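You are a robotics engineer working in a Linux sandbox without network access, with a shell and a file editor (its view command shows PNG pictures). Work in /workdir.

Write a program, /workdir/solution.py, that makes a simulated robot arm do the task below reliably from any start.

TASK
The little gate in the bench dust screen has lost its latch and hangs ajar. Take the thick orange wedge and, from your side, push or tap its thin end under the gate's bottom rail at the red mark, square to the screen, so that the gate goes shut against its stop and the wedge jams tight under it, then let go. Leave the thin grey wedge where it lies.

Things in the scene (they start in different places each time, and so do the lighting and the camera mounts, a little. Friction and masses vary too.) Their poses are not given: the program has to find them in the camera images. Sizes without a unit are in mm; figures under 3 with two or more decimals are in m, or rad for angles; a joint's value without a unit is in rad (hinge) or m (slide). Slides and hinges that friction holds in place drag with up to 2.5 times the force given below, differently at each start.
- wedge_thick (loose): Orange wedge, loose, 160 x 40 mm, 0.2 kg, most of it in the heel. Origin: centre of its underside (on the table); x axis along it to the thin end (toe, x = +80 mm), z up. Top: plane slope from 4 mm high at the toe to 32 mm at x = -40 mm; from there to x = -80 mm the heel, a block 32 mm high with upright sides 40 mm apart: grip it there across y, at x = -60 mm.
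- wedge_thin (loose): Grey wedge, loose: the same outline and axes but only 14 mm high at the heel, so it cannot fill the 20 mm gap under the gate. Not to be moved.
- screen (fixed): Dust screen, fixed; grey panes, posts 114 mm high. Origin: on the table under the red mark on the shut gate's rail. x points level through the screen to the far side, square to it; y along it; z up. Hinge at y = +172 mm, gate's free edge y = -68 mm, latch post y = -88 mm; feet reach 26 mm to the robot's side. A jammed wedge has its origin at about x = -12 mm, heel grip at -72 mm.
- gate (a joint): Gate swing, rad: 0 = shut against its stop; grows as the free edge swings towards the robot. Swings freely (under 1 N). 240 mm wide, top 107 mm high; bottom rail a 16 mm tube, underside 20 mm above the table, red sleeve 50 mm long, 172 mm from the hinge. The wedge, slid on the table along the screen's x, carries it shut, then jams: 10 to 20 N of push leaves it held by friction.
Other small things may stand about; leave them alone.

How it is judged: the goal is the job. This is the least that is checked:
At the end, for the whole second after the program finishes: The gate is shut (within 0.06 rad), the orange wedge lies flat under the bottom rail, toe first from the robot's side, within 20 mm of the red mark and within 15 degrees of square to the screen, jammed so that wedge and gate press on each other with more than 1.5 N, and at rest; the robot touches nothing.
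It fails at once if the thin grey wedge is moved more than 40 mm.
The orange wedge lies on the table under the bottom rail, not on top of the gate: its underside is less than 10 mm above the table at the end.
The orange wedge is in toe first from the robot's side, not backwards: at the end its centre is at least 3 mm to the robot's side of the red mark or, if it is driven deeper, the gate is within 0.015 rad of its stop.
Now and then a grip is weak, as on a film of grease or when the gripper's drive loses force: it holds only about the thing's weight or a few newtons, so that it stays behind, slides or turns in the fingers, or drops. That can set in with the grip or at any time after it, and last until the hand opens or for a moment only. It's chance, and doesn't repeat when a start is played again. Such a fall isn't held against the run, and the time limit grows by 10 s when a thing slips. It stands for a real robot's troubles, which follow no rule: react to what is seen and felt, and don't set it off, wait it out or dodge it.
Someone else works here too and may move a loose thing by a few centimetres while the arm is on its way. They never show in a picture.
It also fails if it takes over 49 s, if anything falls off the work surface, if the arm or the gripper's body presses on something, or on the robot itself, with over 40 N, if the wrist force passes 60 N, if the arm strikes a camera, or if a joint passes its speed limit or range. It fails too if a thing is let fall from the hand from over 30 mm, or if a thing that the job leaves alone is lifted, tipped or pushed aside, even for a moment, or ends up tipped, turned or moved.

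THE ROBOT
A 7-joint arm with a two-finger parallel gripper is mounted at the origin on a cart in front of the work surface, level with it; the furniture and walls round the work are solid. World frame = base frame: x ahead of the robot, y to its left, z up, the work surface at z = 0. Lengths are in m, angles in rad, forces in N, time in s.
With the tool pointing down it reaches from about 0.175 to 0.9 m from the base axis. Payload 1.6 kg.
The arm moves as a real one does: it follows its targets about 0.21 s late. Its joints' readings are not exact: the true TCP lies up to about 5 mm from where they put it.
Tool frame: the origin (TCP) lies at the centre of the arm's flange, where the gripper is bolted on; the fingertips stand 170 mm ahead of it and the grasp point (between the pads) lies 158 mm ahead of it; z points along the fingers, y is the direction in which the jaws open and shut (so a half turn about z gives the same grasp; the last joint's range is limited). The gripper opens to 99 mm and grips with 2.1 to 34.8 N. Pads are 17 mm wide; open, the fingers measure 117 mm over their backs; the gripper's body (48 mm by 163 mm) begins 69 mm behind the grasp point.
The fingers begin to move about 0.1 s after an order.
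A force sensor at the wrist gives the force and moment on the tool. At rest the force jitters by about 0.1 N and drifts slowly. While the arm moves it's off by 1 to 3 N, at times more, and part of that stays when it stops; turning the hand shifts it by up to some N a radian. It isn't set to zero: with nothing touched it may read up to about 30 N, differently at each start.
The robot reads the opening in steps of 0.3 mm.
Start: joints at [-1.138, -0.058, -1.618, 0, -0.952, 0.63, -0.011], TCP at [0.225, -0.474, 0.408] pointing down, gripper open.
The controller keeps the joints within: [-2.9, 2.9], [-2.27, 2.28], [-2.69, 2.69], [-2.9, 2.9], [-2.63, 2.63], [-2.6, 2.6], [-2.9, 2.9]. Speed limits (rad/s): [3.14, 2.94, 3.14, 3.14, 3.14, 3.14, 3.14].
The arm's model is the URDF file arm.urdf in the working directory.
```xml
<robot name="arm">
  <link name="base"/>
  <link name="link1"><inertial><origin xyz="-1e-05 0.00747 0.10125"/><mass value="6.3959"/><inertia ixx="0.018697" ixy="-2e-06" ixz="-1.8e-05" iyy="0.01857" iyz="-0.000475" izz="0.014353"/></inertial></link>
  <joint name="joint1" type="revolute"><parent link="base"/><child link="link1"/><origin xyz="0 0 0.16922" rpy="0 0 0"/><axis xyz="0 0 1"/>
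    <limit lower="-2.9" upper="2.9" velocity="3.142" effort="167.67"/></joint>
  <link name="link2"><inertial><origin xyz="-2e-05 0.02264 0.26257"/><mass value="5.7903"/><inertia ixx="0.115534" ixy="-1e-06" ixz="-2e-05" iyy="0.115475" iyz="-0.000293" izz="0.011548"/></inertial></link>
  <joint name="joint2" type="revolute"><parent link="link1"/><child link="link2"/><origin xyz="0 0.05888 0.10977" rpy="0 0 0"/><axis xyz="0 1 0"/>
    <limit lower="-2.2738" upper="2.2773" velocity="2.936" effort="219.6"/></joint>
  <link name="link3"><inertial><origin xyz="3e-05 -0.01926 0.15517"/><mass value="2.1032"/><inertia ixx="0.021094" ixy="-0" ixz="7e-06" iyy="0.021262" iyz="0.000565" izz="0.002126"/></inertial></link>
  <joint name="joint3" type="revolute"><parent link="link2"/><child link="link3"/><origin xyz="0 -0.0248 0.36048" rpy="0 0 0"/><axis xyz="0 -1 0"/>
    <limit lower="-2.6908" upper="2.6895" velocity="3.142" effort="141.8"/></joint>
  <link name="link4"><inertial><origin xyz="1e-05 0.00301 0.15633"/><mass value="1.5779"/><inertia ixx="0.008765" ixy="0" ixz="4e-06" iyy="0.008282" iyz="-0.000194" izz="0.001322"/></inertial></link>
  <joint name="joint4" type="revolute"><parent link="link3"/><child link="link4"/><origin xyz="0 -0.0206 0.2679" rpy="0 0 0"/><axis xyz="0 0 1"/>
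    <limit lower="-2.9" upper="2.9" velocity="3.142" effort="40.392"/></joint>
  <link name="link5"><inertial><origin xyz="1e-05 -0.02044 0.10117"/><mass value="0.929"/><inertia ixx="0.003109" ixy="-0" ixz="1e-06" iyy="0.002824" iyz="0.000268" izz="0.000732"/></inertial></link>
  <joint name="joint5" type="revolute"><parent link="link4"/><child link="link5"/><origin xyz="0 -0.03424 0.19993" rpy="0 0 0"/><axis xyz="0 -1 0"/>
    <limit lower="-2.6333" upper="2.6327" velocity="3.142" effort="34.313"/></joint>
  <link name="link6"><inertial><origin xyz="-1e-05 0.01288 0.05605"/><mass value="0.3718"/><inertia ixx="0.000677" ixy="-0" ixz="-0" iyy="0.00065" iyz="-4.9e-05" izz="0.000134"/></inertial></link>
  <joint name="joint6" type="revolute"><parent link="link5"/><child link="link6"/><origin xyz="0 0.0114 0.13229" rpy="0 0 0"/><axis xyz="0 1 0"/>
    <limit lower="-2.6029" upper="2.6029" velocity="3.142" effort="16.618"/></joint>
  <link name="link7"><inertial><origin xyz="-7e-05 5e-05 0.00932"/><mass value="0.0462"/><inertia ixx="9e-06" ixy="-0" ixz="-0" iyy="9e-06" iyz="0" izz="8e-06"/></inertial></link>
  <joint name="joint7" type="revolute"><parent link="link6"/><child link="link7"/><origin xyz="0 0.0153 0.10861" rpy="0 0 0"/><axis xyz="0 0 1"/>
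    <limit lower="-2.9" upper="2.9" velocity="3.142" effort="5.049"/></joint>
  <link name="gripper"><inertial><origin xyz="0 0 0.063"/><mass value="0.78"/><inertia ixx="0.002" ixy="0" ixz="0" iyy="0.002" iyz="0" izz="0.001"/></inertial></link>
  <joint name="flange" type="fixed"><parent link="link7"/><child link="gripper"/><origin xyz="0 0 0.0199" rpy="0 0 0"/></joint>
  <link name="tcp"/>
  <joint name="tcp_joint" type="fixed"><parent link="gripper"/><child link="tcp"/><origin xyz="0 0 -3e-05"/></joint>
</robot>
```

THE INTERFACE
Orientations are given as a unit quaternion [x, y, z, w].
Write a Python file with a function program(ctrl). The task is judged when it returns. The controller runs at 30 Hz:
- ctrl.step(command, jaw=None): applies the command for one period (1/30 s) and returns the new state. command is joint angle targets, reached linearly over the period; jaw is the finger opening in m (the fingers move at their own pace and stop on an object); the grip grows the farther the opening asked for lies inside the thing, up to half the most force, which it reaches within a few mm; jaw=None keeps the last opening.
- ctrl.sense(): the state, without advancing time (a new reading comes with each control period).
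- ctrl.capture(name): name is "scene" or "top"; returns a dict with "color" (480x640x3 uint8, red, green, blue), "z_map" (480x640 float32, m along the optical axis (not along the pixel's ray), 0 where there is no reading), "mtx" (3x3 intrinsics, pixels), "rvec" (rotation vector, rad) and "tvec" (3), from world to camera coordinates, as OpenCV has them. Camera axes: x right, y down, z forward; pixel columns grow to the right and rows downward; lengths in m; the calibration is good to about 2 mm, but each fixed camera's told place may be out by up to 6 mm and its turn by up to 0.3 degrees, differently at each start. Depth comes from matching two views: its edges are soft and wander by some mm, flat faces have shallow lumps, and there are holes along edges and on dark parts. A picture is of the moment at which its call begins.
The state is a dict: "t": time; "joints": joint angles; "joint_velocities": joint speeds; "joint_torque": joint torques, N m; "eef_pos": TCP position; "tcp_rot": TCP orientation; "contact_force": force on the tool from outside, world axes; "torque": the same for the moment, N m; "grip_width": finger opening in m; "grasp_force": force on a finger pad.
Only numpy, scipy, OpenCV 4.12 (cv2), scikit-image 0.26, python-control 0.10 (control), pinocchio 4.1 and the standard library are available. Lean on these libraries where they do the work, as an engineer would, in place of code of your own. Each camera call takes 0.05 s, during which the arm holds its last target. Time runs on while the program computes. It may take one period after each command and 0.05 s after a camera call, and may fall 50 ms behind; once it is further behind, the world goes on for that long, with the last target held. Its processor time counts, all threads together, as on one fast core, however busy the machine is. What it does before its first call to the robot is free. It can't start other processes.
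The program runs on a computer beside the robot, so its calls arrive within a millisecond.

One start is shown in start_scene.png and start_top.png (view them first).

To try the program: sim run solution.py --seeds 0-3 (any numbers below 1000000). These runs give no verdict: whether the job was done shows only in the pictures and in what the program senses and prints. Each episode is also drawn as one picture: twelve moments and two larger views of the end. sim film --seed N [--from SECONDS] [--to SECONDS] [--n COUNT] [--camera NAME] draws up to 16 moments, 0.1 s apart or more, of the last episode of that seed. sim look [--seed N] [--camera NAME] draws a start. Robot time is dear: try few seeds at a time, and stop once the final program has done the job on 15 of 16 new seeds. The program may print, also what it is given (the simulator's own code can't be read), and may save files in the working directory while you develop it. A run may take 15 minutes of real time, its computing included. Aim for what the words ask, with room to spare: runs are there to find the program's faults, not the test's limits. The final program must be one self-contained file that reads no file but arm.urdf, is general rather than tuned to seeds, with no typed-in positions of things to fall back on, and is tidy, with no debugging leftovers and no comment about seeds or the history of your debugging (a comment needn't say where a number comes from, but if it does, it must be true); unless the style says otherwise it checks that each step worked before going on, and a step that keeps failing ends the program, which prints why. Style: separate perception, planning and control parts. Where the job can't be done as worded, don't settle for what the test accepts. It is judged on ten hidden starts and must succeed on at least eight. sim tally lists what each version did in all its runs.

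View /workdir/start_scene.png

View /workdir/start_top.png

```bash
cd /workdir; ls -la; sim --help; sim run --help; sim look --help; sim film --help; nproc; python3 -c "import matplotlib"
```

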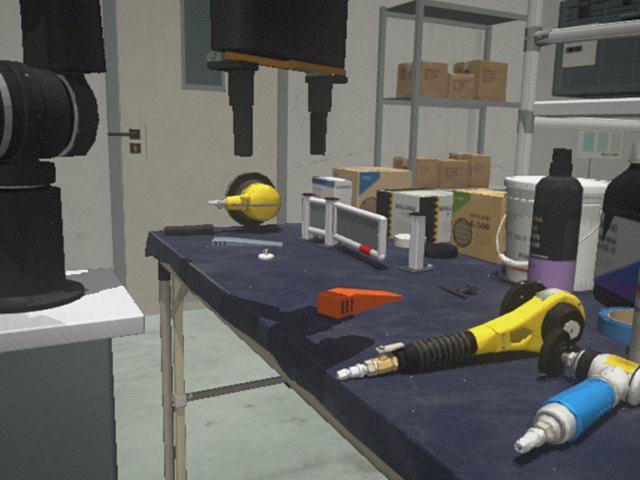

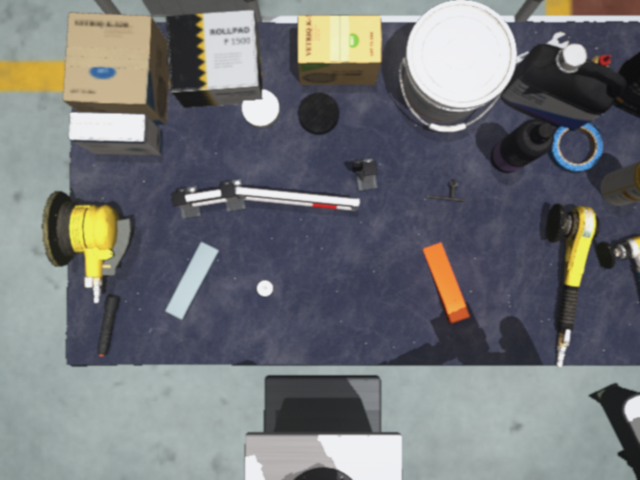

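```text
total 864
drwxr-xr-x  3 agent agent   4096 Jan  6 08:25 .
drwxr-xr-x 23 root  root    4096 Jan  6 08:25 ..
-rw-r--r--  1 agent agent   3471 Jan  1  1970 arm.urdf
drwxr-xr-x  2 agent agent   4096 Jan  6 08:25 pics
-rw-r--r--  1 agent agent 528317 Jan  1  1970 start_scene.png
-rw-r--r--  1 agent agent 338191 Jan  1  1970 start_top.png
usage: sim [-h] {run,look,film,tally} ...

positional arguments:
  {run,look,film,tally}

options:
  -h, --help            show this help message and exit
usage: sim run [-h] [--seeds SEEDS] [--film] program

positional arguments:
  program

options:
  -h, --help     show this help message and exit
  --seeds SEEDS
  --film
usage: sim look [-h] [--seed SEED] [--camera CAMERA]

options:
  -h, --help       show this help message and exit
  --seed SEED
  --camera CAMERA
usage: sim film [-h] [--seed SEED] [--from START] [--to STOP] [--n N]
                [--camera CAMERA]

options:
  -h, --help       show this help message and exit
  --seed SEED
  --from START
  --to STOP
  --n N
  --camera CAMERA
4
```

```bash
cd /workdir; mkdir -p dev data; cat > dev/grab.py <<'E'
import numpy as np, pickle, os, time
def program(ctrl):
    s=ctrl.sense()
    d={'s':s,'top':[ctrl.capture('top') for _ in range(3)],'scene':[ctrl.capture('scene') for _ in range(2)]}
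    n=len(os.listdir('/workdir/data'))
    pickle.dump(d,open('/workdir/data/g%02d.pkl'%n,'wb'))
    print(n,s)
    for k in('top','scene'):
        c=d[k][0]; print(c['mtx'],c['rvec'],c['tvec'])
E
time sim run dev/grab.py --seeds 0-9; ls data pics
```

```text
seed 0: ran (1.55 s)
  peaks (forces smoothed over 0.04 s; joint_speed as a share of its limit): {'wrist_N': 0.02, 'joint_speed': 0.0}
  printed:
    1 {'t': 0.0, 'joints': array([-1.13832817e+00, -5.72435491e-02, -1.61843495e+00,  7.41846273e-05,
           -9.51950257e-01,  6.29738390e-01, -1.12467674e-02]), 'joint_velocities': array([-6.57864116e-04, -2.78360839e-04, -5.20147396e-04, -6.37340160e-06,
            3.49665224e-04,  1.10442397e-03,  2.67136734e-04]), 'joint_torque': array([-5.84917628e-02, -1.89907532e+01,  2.11304928e+01, -5.75442746e-01,
            1.50531733e+00, -4.43676849e-03,  5.65507099e-02]), 'eef_pos': array([ 0.22535595, -0.47397914,  0.40787794]), 'tcp_rot': array([ 5.34182305e-01,  8.45369061e-01,  3.81081642e-04, -5.20097699e-04]), 'contact_force': array([ 2.82066246,  5.27412524, -8.82477024]), 'torque': array([ 0.19337436, -0.1824597 , -0.04863005]), 'grasp_force': 0.0, 'grip_width': 0.099161}
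    [[663.35556892   0.         317.95571392]
     [  0.         663.35556892 244.38416504]
     [  0.           0.           1.        ]] [ 2.19689347 -2.19090349  0.06252799] [0.01910445 0.56267519 1.32016465]
    [[591.27515516   0.         335.46862068]
     [  0.         591.27515516 238.52037902]
     [  0.           0.           1.        ]] [ 1.72268617 -0.46160418  0.33204777] [-0.47600435  0.10204713  0.93132171]
seed 1: ran (1.55 s)
  peaks (forces smoothed over 0.04 s; joint_speed as a share of its limit): {'wrist_N': 0.02, 'joint_speed': 0.0}
  printed:
    3 {'t': 0.0, 'joints': array([-1.13829401e+00, -5.72122476e-02, -1.61848259e+00,  4.01869486e-05,
           -9.51940609e-01,  6.29828732e-01, -1.13142775e-02]), 'joint_velocities': array([-5.51266412e-04, -7.64083759e-06,  8.70626686e-04,  6.24253387e-04,
            4.41169412e-04,  5.51098670e-04,  4.75981066e-04]), 'joint_torque': array([-5.02437300e-02, -1.89293800e+01,  2.11599971e+01, -5.02384819e-01,
            1.55998779e+00,  1.91348390e-02,  5.55897707e-02]), 'eef_pos': array([ 0.22535801, -0.47396   ,  0.40783655]), 'tcp_rot': array([ 5.34139451e-01,  8.45396075e-01,  4.10216328e-04, -5.96320199e-04]), 'contact_force': array([ 0.74474021, -5.13292053, -2.27841782]), 'torque': array([-0.06165077, -0.01548116,  0.00229154]), 'grasp_force': 0.0, 'grip_width': 0.099161}
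    [[663.35556892   0.         317.95571392]
     [  0.         663.35556892 244.38416504]
     [  0.           0.           1.        ]] [ 2.18750411 -2.22996144  0.04118085] [0.01316688 0.52946527 1.32914735]
    [[591.27515516   0.         335.46862068]
     [  0.         591.27515516 238.52037902]
     [  0.           0.           1.        ]] [ 1.73507077 -0.44776647  0.35990276] [-0.49378996  0.09085575  0.90386503]
seed 2: ran (1.55 s)
  peaks (forces smoothed over 0.04 s; joint_speed as a share of its limit): {'wrist_N': 0.02, 'joint_speed': 0.0}
  printed:
    2 {'t': 0.0, 'joints': array([-1.13824804e+00, -5.72110786e-02, -1.61846062e+00,  7.09995697e-05,
           -9.51977769e-01,  6.29856134e-01, -1.12915151e-02]), 'joint_velocities': array([ 0.00052552,  0.00028321,  0.00052042, -0.00053781,  0.00035118,
            0.00017915,  0.00025065]), 'joint_torque': array([-5.95989588e-02, -1.89857136e+01,  2.10682700e+01, -5.76112183e-01,
            1.52213117e+00, -2.71456956e-04, -9.83410613e-03]), 'eef_pos': array([ 0.22538346, -0.47394019,  0.40784481]), 'tcp_rot': array([ 5.34129496e-01,  8.45402345e-01,  4.35021717e-04, -6.06324909e-04]), 'contact_force': array([-0.21220955, -1.86968036, -7.60110746]), 'torque': array([-0.02354158,  0.11169472, -0.02781419]), 'grasp_force': 0.0, 'grip_width': 0.099161}
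    [[663.35556892   0.         317.95571392]
     [  0.         663.35556892 244.38416504]
     [  0.           0.           1.        ]] [ 2.16001632 -2.2248131   0.05431206] [0.02429271 0.54643286 1.34651759]
    [[591.27515516   0.         335.46862068]
     [  0.         591.27515516 238.52037902]
     [  0.           0.           1.        ]] [ 1.7425586  -0.43878681  0.36185607] [-0.48166885  0.08255932  0.93321697]
seed 3: ran (1.55 s)
  peaks (forces smoothed over 0.04 s; joint_speed as a share of its limit): {'wrist_N': 0.02, 'joint_speed': 0.0}
  printed:
    0 {'t': 0.0, 'joints': array([-1.13828116e+00, -5.72172241e-02, -1.61849473e+00,  6.71180819e-05,
           -9.51894640e-01,  6.29810735e-01, -1.12807451e-02]), 'joint_velocities': array([ 1.45006784e-04,  4.27077039e-04, -6.02881101e-05, -3.68085578e-04,
           -1.98784015e-06, -4.45768053e-04,  1.55584027e-04]), 'joint_torque': array([ 2.71083368e-03, -1.89595052e+01,  2.11003123e+01, -6.32161424e-01,
            1.52053558e+00,  3.53510868e-02,  6.83986194e-02]), 'eef_pos': array([ 0.22537394, -0.47396324,  0.4078359 ]), 'tcp_rot': array([ 5.34148089e-01,  8.45390640e-01,  4.06065233e-04, -5.65174931e-04]), 'contact_force': array([2.52132215, 0.06422626, 0.3807095 ]), 'torque': array([ 0.00213626, -0.03399209, -0.02388569]), 'grasp_force': 0.0, 'grip_width': 0.099161}
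    [[663.35556892   0.         317.95571392]
     [  0.         663.35556892 244.38416504]
     [  0.           0.           1.        ]] [ 2.18656609 -2.21424631  0.03974708] [0.01399322 0.54240785 1.34857211]
    [[591.27515516   0.         335.46862068]
     [  0.         591.27515516 238.52037902]
     [  0.           0.           1.        ]] [ 1.74525925 -0.40664747  0.36795795] [-0.47394602  0.08331354  0.92572132]
seed 4: ran (1.55 s)
  peaks (forces smoothed over 0.04 s; joint_speed as a share of its limit): {'wrist_N': 0.02, 'joint_speed': 0.0}
  printed:
    5 {'t': 0.0, 'joints': array([-1.13828596e+00, -5.72108097e-02, -1.61847026e+00,  9.45049128e-05,
           -9.51933484e-01,  6.29808407e-01, -1.13548636e-02]), 'joint_velocities': array([-0.00013966, -0.00030017, -0.00025109,  0.00016555,  0.00027759,
           -0.00014825,  0.00015369]), 'joint_torque': array([ -0.03757412, -19.03538326,  21.07788455,  -0.56485705,
             1.49261615,   0.08052511,  -0.02470176]), 'eef_pos': array([ 0.22537655, -0.47395946,  0.40784266]), 'tcp_rot': array([ 5.34118664e-01,  8.45409223e-01,  4.22598278e-04, -5.65461683e-04]), 'contact_force': array([-6.35933767, -0.59953009, -1.88471968]), 'torque': array([-0.0005324 ,  0.20744716, -0.0354954 ]), 'grasp_force': 0.0, 'grip_width': 0.099161}
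    [[663.35556892   0.         317.95571392]
     [  0.         663.35556892 244.38416504]
     [  0.           0.           1.        ]] [ 2.15944775 -2.23136767  0.07182268] [0.01722028 0.56668238 1.31098386]
    [[591.27515516   0.         335.46862068]
     [  0.         591.27515516 238.52037902]
     [  0.           0.           1.        ]] [ 1.76280543 -0.44784235  0.35945998] [-0.4875253   0.08483552  0.91038102]
seed 5: ran (1.55 s)
  peaks (forces smoothed over 0.04 s; joint_speed as a share of its limit): {'wrist_N': 0.02, 'joint_speed': 0.0}
  printed:
    4 {'t': 0.0, 'joints': array([-1.13827859e+00, -5.72470258e-02, -1.61847915e+00,  1.50321432e-05,
           -9.51926996e-01,  6.29765491e-01, -1.13652084e-02]), 'joint_velocities': array([-2.86446250e-04, -6.22635703e-04,  3.05240597e-04, -1.77370948e-05,
            3.19330503e-04, -9.21620354e-04, -2.68950094e-04]), 'joint_torque': array([-1.19755144e-02, -1.90502898e+01,  2.11341341e+01, -6.60411145e-01,
            1.48154121e+00, -1.55133909e-02,  8.15961837e-02]), 'eef_pos': array([ 0.22536313, -0.47396596,  0.40785792]), 'tcp_rot': array([ 5.34111535e-01,  8.45413760e-01,  3.68389411e-04, -5.54860585e-04]), 'contact_force': array([ 1.14566313, -6.18114763, -1.23074281]), 'torque': array([-0.33455383, -0.09362619,  0.16951912]), 'grasp_force': 0.0, 'grip_width': 0.099161}
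    [[663.35556892   0.         317.95571392]
     [  0.         663.35556892 244.38416504]
     [  0.           0.           1.        ]] [ 2.16868929 -2.21205578  0.07351416] [0.01582055 0.55115898 1.33905138]
    [[591.27515516   0.         335.46862068]
     [  0.         591.27515516 238.52037902]
     [  0.           0.           1.        ]] [ 1.71198245 -0.46019406  0.36059197] [-0.48704457  0.11371495  0.89416578]
seed 6: ran (1.55 s)
  peaks (forces smoothed over 0.04 s; joint_speed as a share of its limit): {'wrist_N': 0.02, 'joint_speed': 0.0}
  printed:
    6 {'t': 0.0, 'joints': array([-1.13833123e+00, -5.72526357e-02, -1.61848038e+00,  5.24652364e-05,
           -9.51989119e-01,  6.29850238e-01, -1.13061130e-02]), 'joint_velocities': array([ 0.00011916, -0.00035724, -0.00014905,  0.00021947,  0.00014638,
           -0.00019279,  0.00022273]), 'joint_torque': array([ 1.44733291e-02, -1.89325603e+01,  2.11331120e+01, -5.64432973e-01,
            1.45442196e+00,  3.11876260e-02,  1.27402012e-02]), 'eef_pos': array([ 0.22533509, -0.47395003,  0.4078551 ]), 'tcp_rot': array([ 5.34158576e-01,  8.45383979e-01,  4.22831475e-04, -6.04483894e-04]), 'contact_force': array([-2.69231126,  7.06525744,  0.77432278]), 'torque': array([0.20553358, 0.05384973, 0.22420893]), 'grasp_force': 0.0, 'grip_width': 0.099161}
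    [[663.35556892   0.         317.95571392]
     [  0.         663.35556892 244.38416504]
     [  0.           0.           1.        ]] [ 2.21971813 -2.16747837  0.0514536 ] [-0.01533837  0.5414122   1.34664467]
    [[591.27515516   0.         335.46862068]
     [  0.         591.27515516 238.52037902]
     [  0.           0.           1.        ]] [ 1.73588955 -0.45824046  0.3425921 ] [-0.4834112   0.11831225  0.90305502]
seed 7: ran (1.55 s)
  peaks (forces smoothed over 0.04 s; joint_speed as a share of its limit): {'wrist_N': 0.02, 'joint_speed': 0.0}
  printed:
    7 {'t': 0.0, 'joints': array([-1.13831872e+00, -5.72096448e-02, -1.61848766e+00,  1.91574111e-06,
           -9.51933209e-01,  6.29776551e-01, -1.13079083e-02]), 'joint_velocities': array([ 1.04099142e-04,  8.75282371e-05,  6.81783490e-04, -4.24147934e-04,
            2.66635558e-04,  2.82959051e-04, -1.19286338e-04]), 'joint_torque': array([  0.06743995, -19.02827017,  21.0310389 ,  -0.50763854,
             1.48810365,  -0.07041921,   0.06106151]), 'eef_pos': array([ 0.22534128, -0.47397627,  0.40783328]), 'tcp_rot': array([ 5.34152763e-01,  8.45387686e-01,  3.80051569e-04, -5.84936383e-04]), 'contact_force': array([ 1.49407806, -4.95327709,  0.53097582]), 'torque': array([-0.11449035, -0.02534064,  0.05929562]), 'grasp_force': 0.0, 'grip_width': 0.099161}
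    [[663.35556892   0.         317.95571392]
     [  0.         663.35556892 244.38416504]
     [  0.           0.           1.        ]] [ 2.19868869 -2.23262185  0.07138602] [-0.0075452   0.53917015  1.32255394]
    [[591.27515516   0.         335.46862068]
     [  0.         591.27515516 238.52037902]
     [  0.           0.           1.        ]] [ 1.70387459 -0.46941937  0.36924279] [-0.48926898  0.11117179  0.91524786]
seed 8: ran (1.55 s)
  peaks (forces smoothed over 0.04 s; joint_speed as a share of its limit): {'wrist_N': 0.02, 'joint_speed': 0.0}
  printed:
    9 {'t': 0.0, 'joints': array([-1.13829186e+00, -5.72331356e-02, -1.61854126e+00,  9.02298668e-05,
           -9.51909804e-01,  6.29860919e-01, -1.12749590e-02]), 'joint_velocities': array([ 1.00209526e-04,  3.22689812e-05,  9.70138161e-05,  1.69946503e-04,
            2.03212795e-04, -5.32126402e-04, -4.70453685e-04]), 'joint_torque': array([ 6.57529481e-02, -1.90422620e+01,  2.10887554e+01, -6.39030433e-01,
            1.53400786e+00,  5.37136902e-03,  3.33760876e-03]), 'eef_pos': array([ 0.22536426, -0.47394264,  0.40781754]), 'tcp_rot': array([ 5.34154935e-01,  8.45386273e-01,  4.41849863e-04, -5.99162444e-04]), 'contact_force': array([-0.14376991,  0.16203785,  4.51327455]), 'torque': array([-0.07833446,  0.01823142, -0.00726106]), 'grasp_force': 0.0, 'grip_width': 0.099161}
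    [[663.35556892   0.         317.95571392]
     [  0.         663.35556892 244.38416504]
     [  0.           0.           1.        ]] [ 2.16171562 -2.22439352  0.08936691] [0.01296594 0.55479736 1.32889781]
    [[591.27515516   0.         335.46862068]
     [  0.         591.27515516 238.52037902]
     [  0.           0.           1.        ]] [ 1.73696645 -0.45144212  0.39701623] [-0.49260783  0.09623533  0.90820609]
seed 9: ran (1.55 s)
  peaks (forces smoothed over 0.04 s; joint_speed as a share of its limit): {'wrist_N': 0.02, 'joint_speed': 0.0}
  printed:
    8 {'t': 0.0, 'joints': array([-1.13825075e+00, -5.72604186e-02, -1.61842603e+00,  1.31957646e-04,
           -9.51987414e-01,  6.29833391e-01, -1.12932833e-02]), 'joint_velocities': array([-1.46970842e-04, -2.29831581e-05,  2.06045126e-04, -3.51877215e-04,
           -4.71611174e-07,  8.22280621e-05,  2.66356980e-04]), 'joint_torque': array([ -0.08744126, -19.04028538,  21.18109539,  -0.56114952,
             1.47726639,  -0.04069619,  -0.03129019]), 'eef_pos': array([ 0.2253962 , -0.47393685,  0.40788836]), 'tcp_rot': array([ 5.34129645e-01,  8.45402290e-01,  4.34228657e-04, -5.49036079e-04]), 'contact_force': array([-2.73450736, -1.8210327 , -3.82102282]), 'torque': array([ 0.08439977, -0.03601104, -0.0404609 ]), 'grasp_force': 0.0, 'grip_width': 0.099161}
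    [[663.35556892   0.         317.95571392]
     [  0.         663.35556892 244.38416504]
     [  0.           0.           1.        ]] [ 2.19149361 -2.17002408  0.05877982] [0.01832376 0.55337203 1.334423  ]
    [[591.27515516   0.         335.46862068]
     [  0.         591.27515516 238.52037902]
     [  0.           0.           1.        ]] [ 1.71577119 -0.44576131  0.36391157] [-0.47168841  0.10726003  0.89798448]
10 run
data:
g00.pkl
g01.pkl
g02.pkl
g03.pkl
g04.pkl
g05.pkl
g06.pkl
g07.pkl
g08.pkl
g09.pkl

pics:

real	0m19.062s
user	0m0.030s
sys	0m0.000s
```

```bash
cd /workdir; cat > dev/mont.py <<'E'
import pickle,glob,cv2,numpy as np
D=[pickle.load(open(f,'rb')) for f in sorted(glob.glob('data/g*.pkl'))]
t=[d['top'][0]['color'][40:400,:,::-1] for d in D]
t+= [t[0]*0]*2
cv2.imwrite('dev/m.png',np.vstack([np.hstack(t[i:i+3]) for i in range(0,12,3)]))
c=D[1]['top'][0]
def cloud(c):
    R=cv2.Rodrigues(np.array(c['rvec']))[0];K=c['mtx'];v,u=np.mgrid[:480,:640];z=c['z_map']
    P=np.stack([(u-K[0,2])/K[0,0]*z,(v-K[1,2])/K[1,1]*z,z],-1)
    return (P-c['tvec'])@R
P=cloud(c);h=cv2.applyColorMap(np.clip((P[...,2]+.01)/.13*255,0,255).astype('u1'),cv2.COLORMAP_TURBO);h[c['z_map']==0]=0
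f=lambda a:cv2.resize(a[130:350,140:500],None,fx=4,fy=4,interpolation=cv2.INTER_NEAREST)
cv2.imwrite('dev/z.png',np.vstack([f(c['color'][...,::-1]),f(h)]))
c=D[1]['scene'][0]
P=cloud(c);h=cv2.applyColorMap(np.clip((P[...,2]+.01)/.13*255,0,255).astype('u1'),cv2.COLORMAP_TURBO);h[c['z_map']==0]=0
f=lambda a:cv2.resize(a[160:350,160:500],None,fx=4,fy=4,interpolation=cv2.INTER_NEAREST)
cv2.imwrite('dev/zs.png',np.vstack([f(c['color'][...,::-1]),f(h)]))
for k in('top','scene'):
    c=D[1][k][0];print(-cv2.Rodrigues(np.array(c['rvec']))[0].T@c['tvec'])
E
python3 dev/mont.py
```

View /workdir/dev/m.png

View /workdir/dev/z.png

View /workdir/dev/zs.png

```text
[0.48839889 0.02240338 1.34935824]
[-4.30627877e-04 -1.01541468e+00  2.70715210e-01]
```

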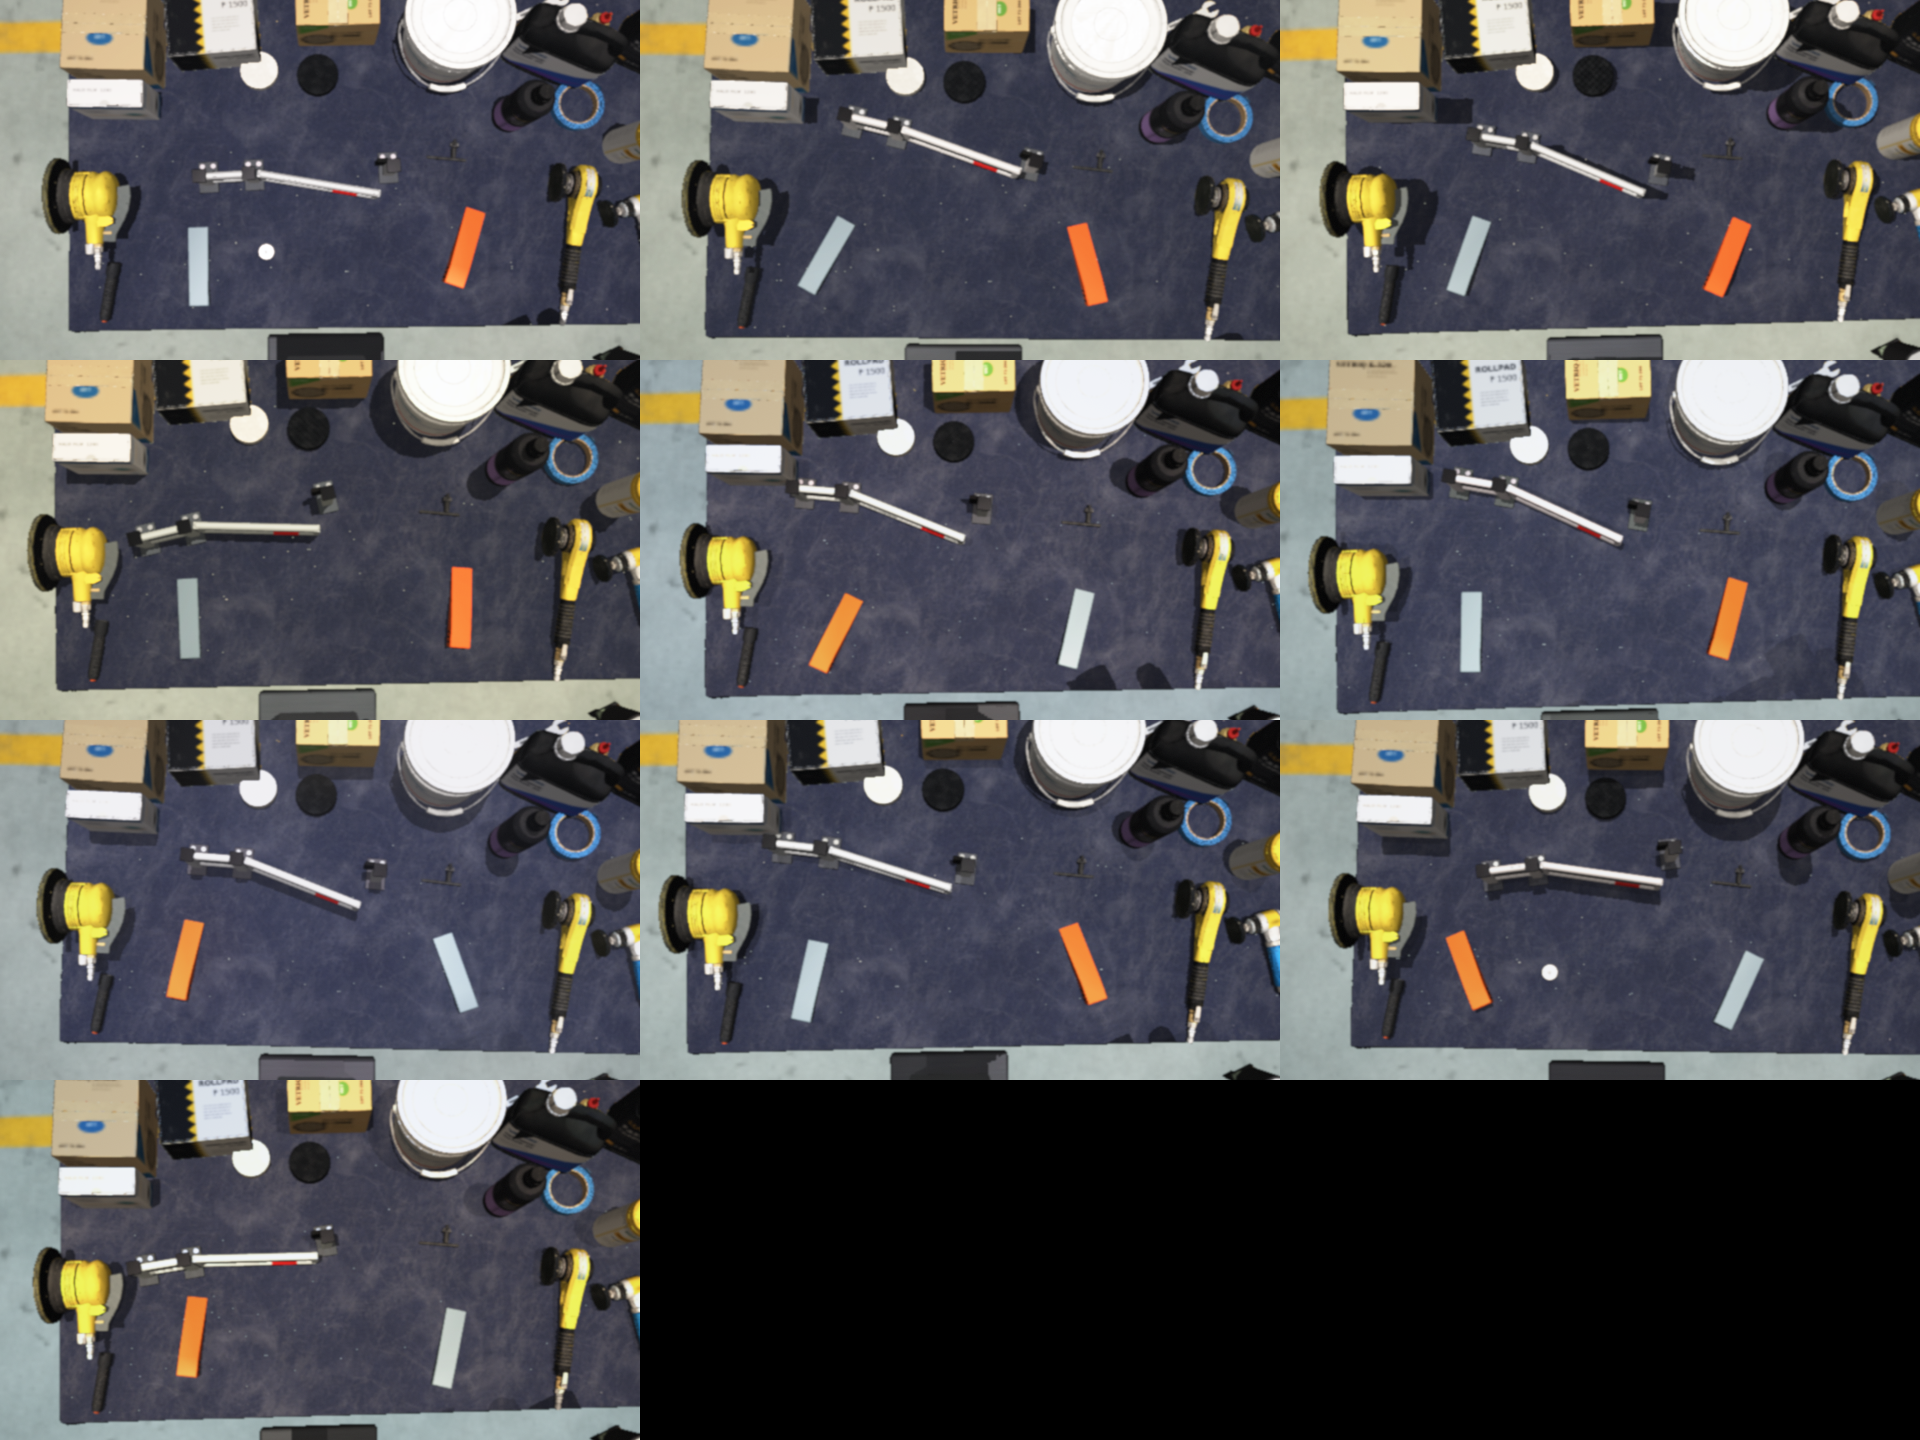

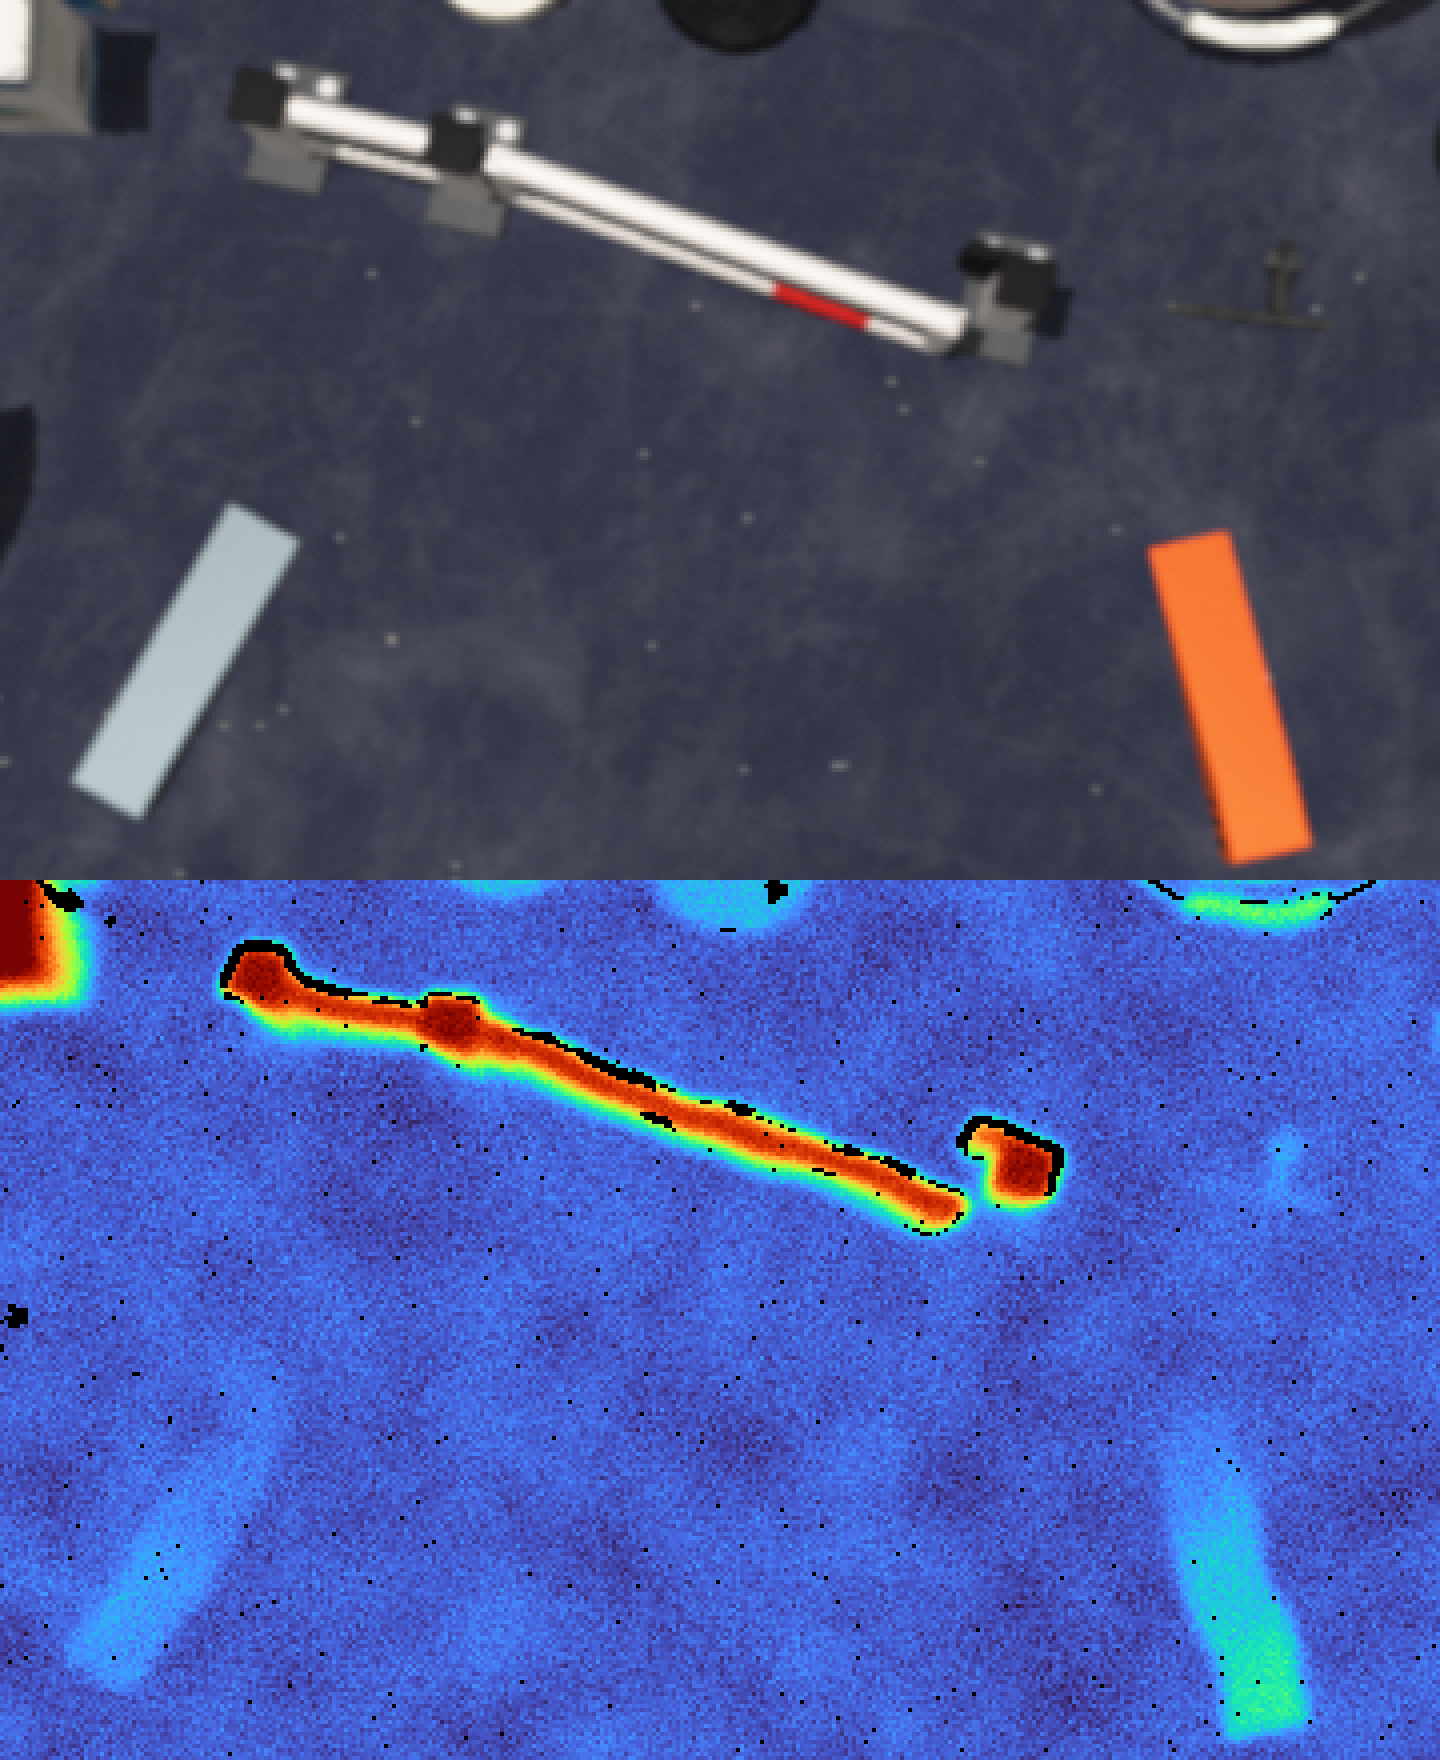

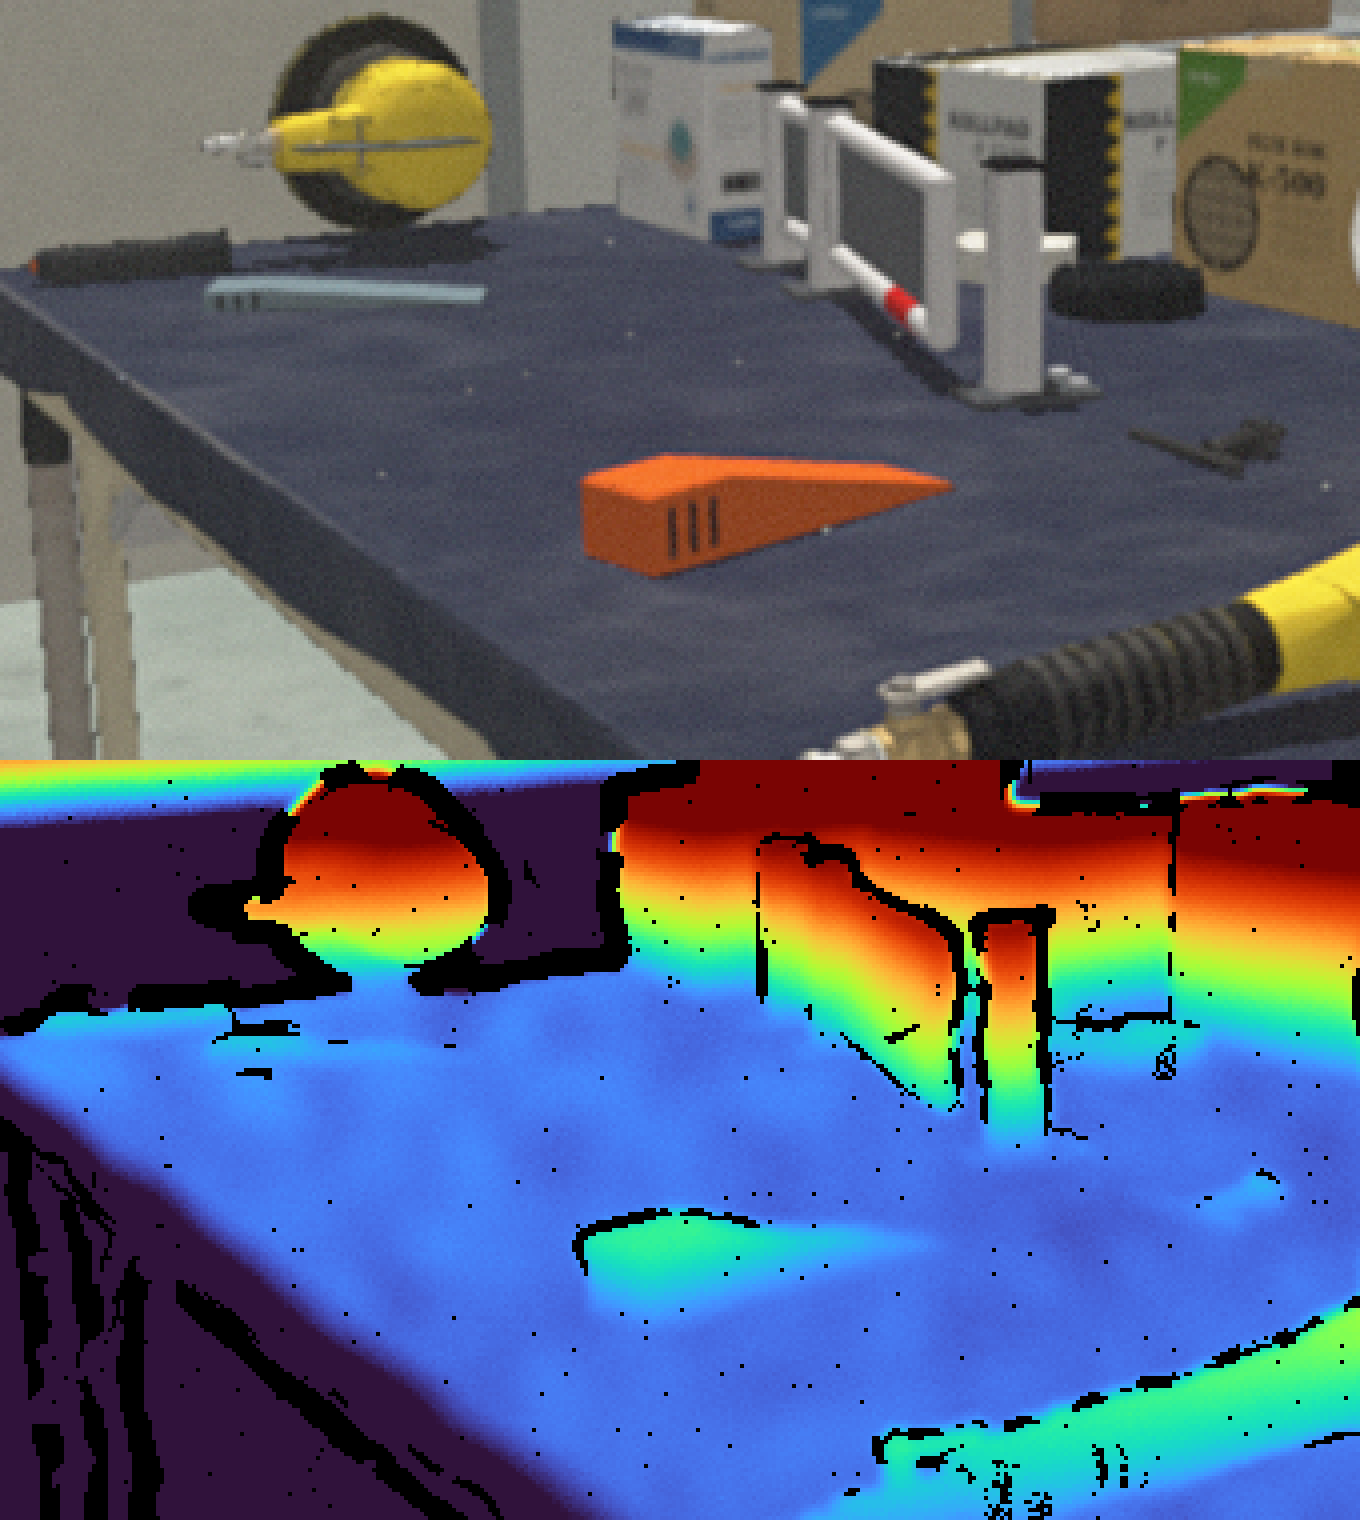

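```bash
cd /workdir; cat > dev/m2.py <<'E'
import pickle,glob,cv2,numpy as np
np.set_printoptions(precision=4,suppress=True,linewidth=150)
D=[pickle.load(open(f,'rb')) for f in sorted(glob.glob('data/g*.pkl'))]
def cloud(c):
    R=cv2.Rodrigues(np.array(c['rvec']))[0];K=c['mtx'];v,u=np.mgrid[:480,:640];z=c['z_map']
    P=np.stack([(u-K[0,2])/K[0,0]*z,(v-K[1,2])/K[1,1]*z,z],-1)
    return (P-c['tvec'])@R
T=[]
for d in D:
    for c in d['top'][:2]:
        P=cloud(c);m=(abs(P[...,2])<.015)&(c['z_map']>0)
        p=P[m]
        for i in range(3):
            A=np.c_[p[:,0]-.5,p[:,1],np.ones(len(p))];w=np.linalg.lstsq(A,p[:,2],rcond=None)[0];r=p[:,2]-A@w;p=p[abs(r)<2.5*r.std()]
        print(w,r.std(),end=' | ')
    hsv=cv2.cvtColor(c['color'],cv2.COLOR_RGB2HSV)
    o=(hsv[...,0]>4)&(hsv[...,0]<18)&(hsv[...,1]>150)&(hsv[...,2]>150)&(abs(P[...,1])<.4)&(P[...,0]<.6)
    hi=(P[...,2]>.1)&(abs(P[...,1])<.3)&(P[...,0]<.7)&(P[...,0]>.45)&(c['z_map']>0)
    print(np.median(hsv[o],0),np.percentile(hsv[hi][:,2],[5,20,80,95]),np.median(c['color'][m],0))
    X,Y=np.meshgrid(np.arange(.75,.5,-.001),np.arange(.40,-.2,-.001),indexing='ij')
    uv=cv2.projectPoints(np.stack([X,Y,X*0+.114+w[2]],-1).reshape(-1,3),c['rvec'],c['tvec'],c['mtx'],None)[0].reshape(*X.shape,2).astype('f4')
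    T.append(cv2.remap(c['color'][...,::-1],uv,None,cv2.INTER_CUBIC))
cv2.imwrite('dev/m.png',np.vstack([np.hstack(T[i:i+2]) for i in range(0,10,2)]))
cv2.imwrite('dev/z.png',cv2.resize(D[0]['scene'][0]['color'][190:300,190:440,::-1],None,fx=5,fy=5,interpolation=cv2.INTER_CUBIC))
E
python3 dev/m2.py
```

View /workdir/dev/m.png

View /workdir/dev/z.png

```text
[ 0.0001 -0.0036  0.0015] 0.00336516136480661 | [-0.0004 -0.0038  0.0015] 0.0033477875184242953 | [ 11. 197. 248.] [ 70.  78. 241. 245.] [61. 62. 81.]
[0.0011 0.0002 0.0036] 0.003220287154802764 | [0.0013 0.0001 0.0036] 0.003276538788520166 | [ 11. 197. 248.] [ 38.  40. 248. 249.] [58. 60. 76.]
[0.0032 0.0019 0.0057] 0.003299396388462561 | [0.0033 0.002  0.0055] 0.0033645644100377932 | [ 10. 203. 247.] [ 37.  51. 242. 244.] [59. 61. 77.]
[-0.0004  0.0036 -0.0025] 0.003332955728402422 | [-0.0001  0.0031 -0.0026] 0.0033222457084940396 | [ 12. 194. 251.] [ 32.  37. 231. 234.] [60. 61. 74.]
[0.0007 0.0002 0.0017] 0.003322561826896688 | [ 0.001  -0.0002  0.0016] 0.003354329295283565 | [ 15. 188. 240.] [ 53.  58. 246. 247.] [69. 70. 86.]
[-0.001   0.0004 -0.0084] 0.0032215503780100747 | [-0.0006  0.0006 -0.0084] 0.0032234140691725813 | [ 14. 197. 239.] [46. 47. 49. 50.] [66. 69. 87.]
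[ 0.0029 -0.0025  0.0072] 0.003155367069854377 | [ 0.0027 -0.0023  0.0072] 0.0031559265109841676 | [ 15.  179.5 239. ] [ 57.  64. 241. 243.] [68. 70. 91.]
[0.0059 0.0014 0.0052] 0.0031929387577281382 | [0.0063 0.0015 0.0053] 0.0032333756713631 | [ 13. 190. 245.] [ 54.  60. 246. 248.] [63. 65. 84.]
[ 0.002  -0.0003  0.0052] 0.0033195555746646037 | [ 0.0017 -0.0007  0.0052] 0.0033086167683988883 | [ 13. 193. 240.] [ 51.  57. 240. 243.] [60. 62. 79.]
[ 0.0001 -0.0001  0.0057] 0.0032444856590346 | [ 0.0003 -0.0001  0.0057] 0.003273361100513634 | [ 14. 196. 238.] [ 58.  63. 248. 249.] [68. 68. 81.]
```

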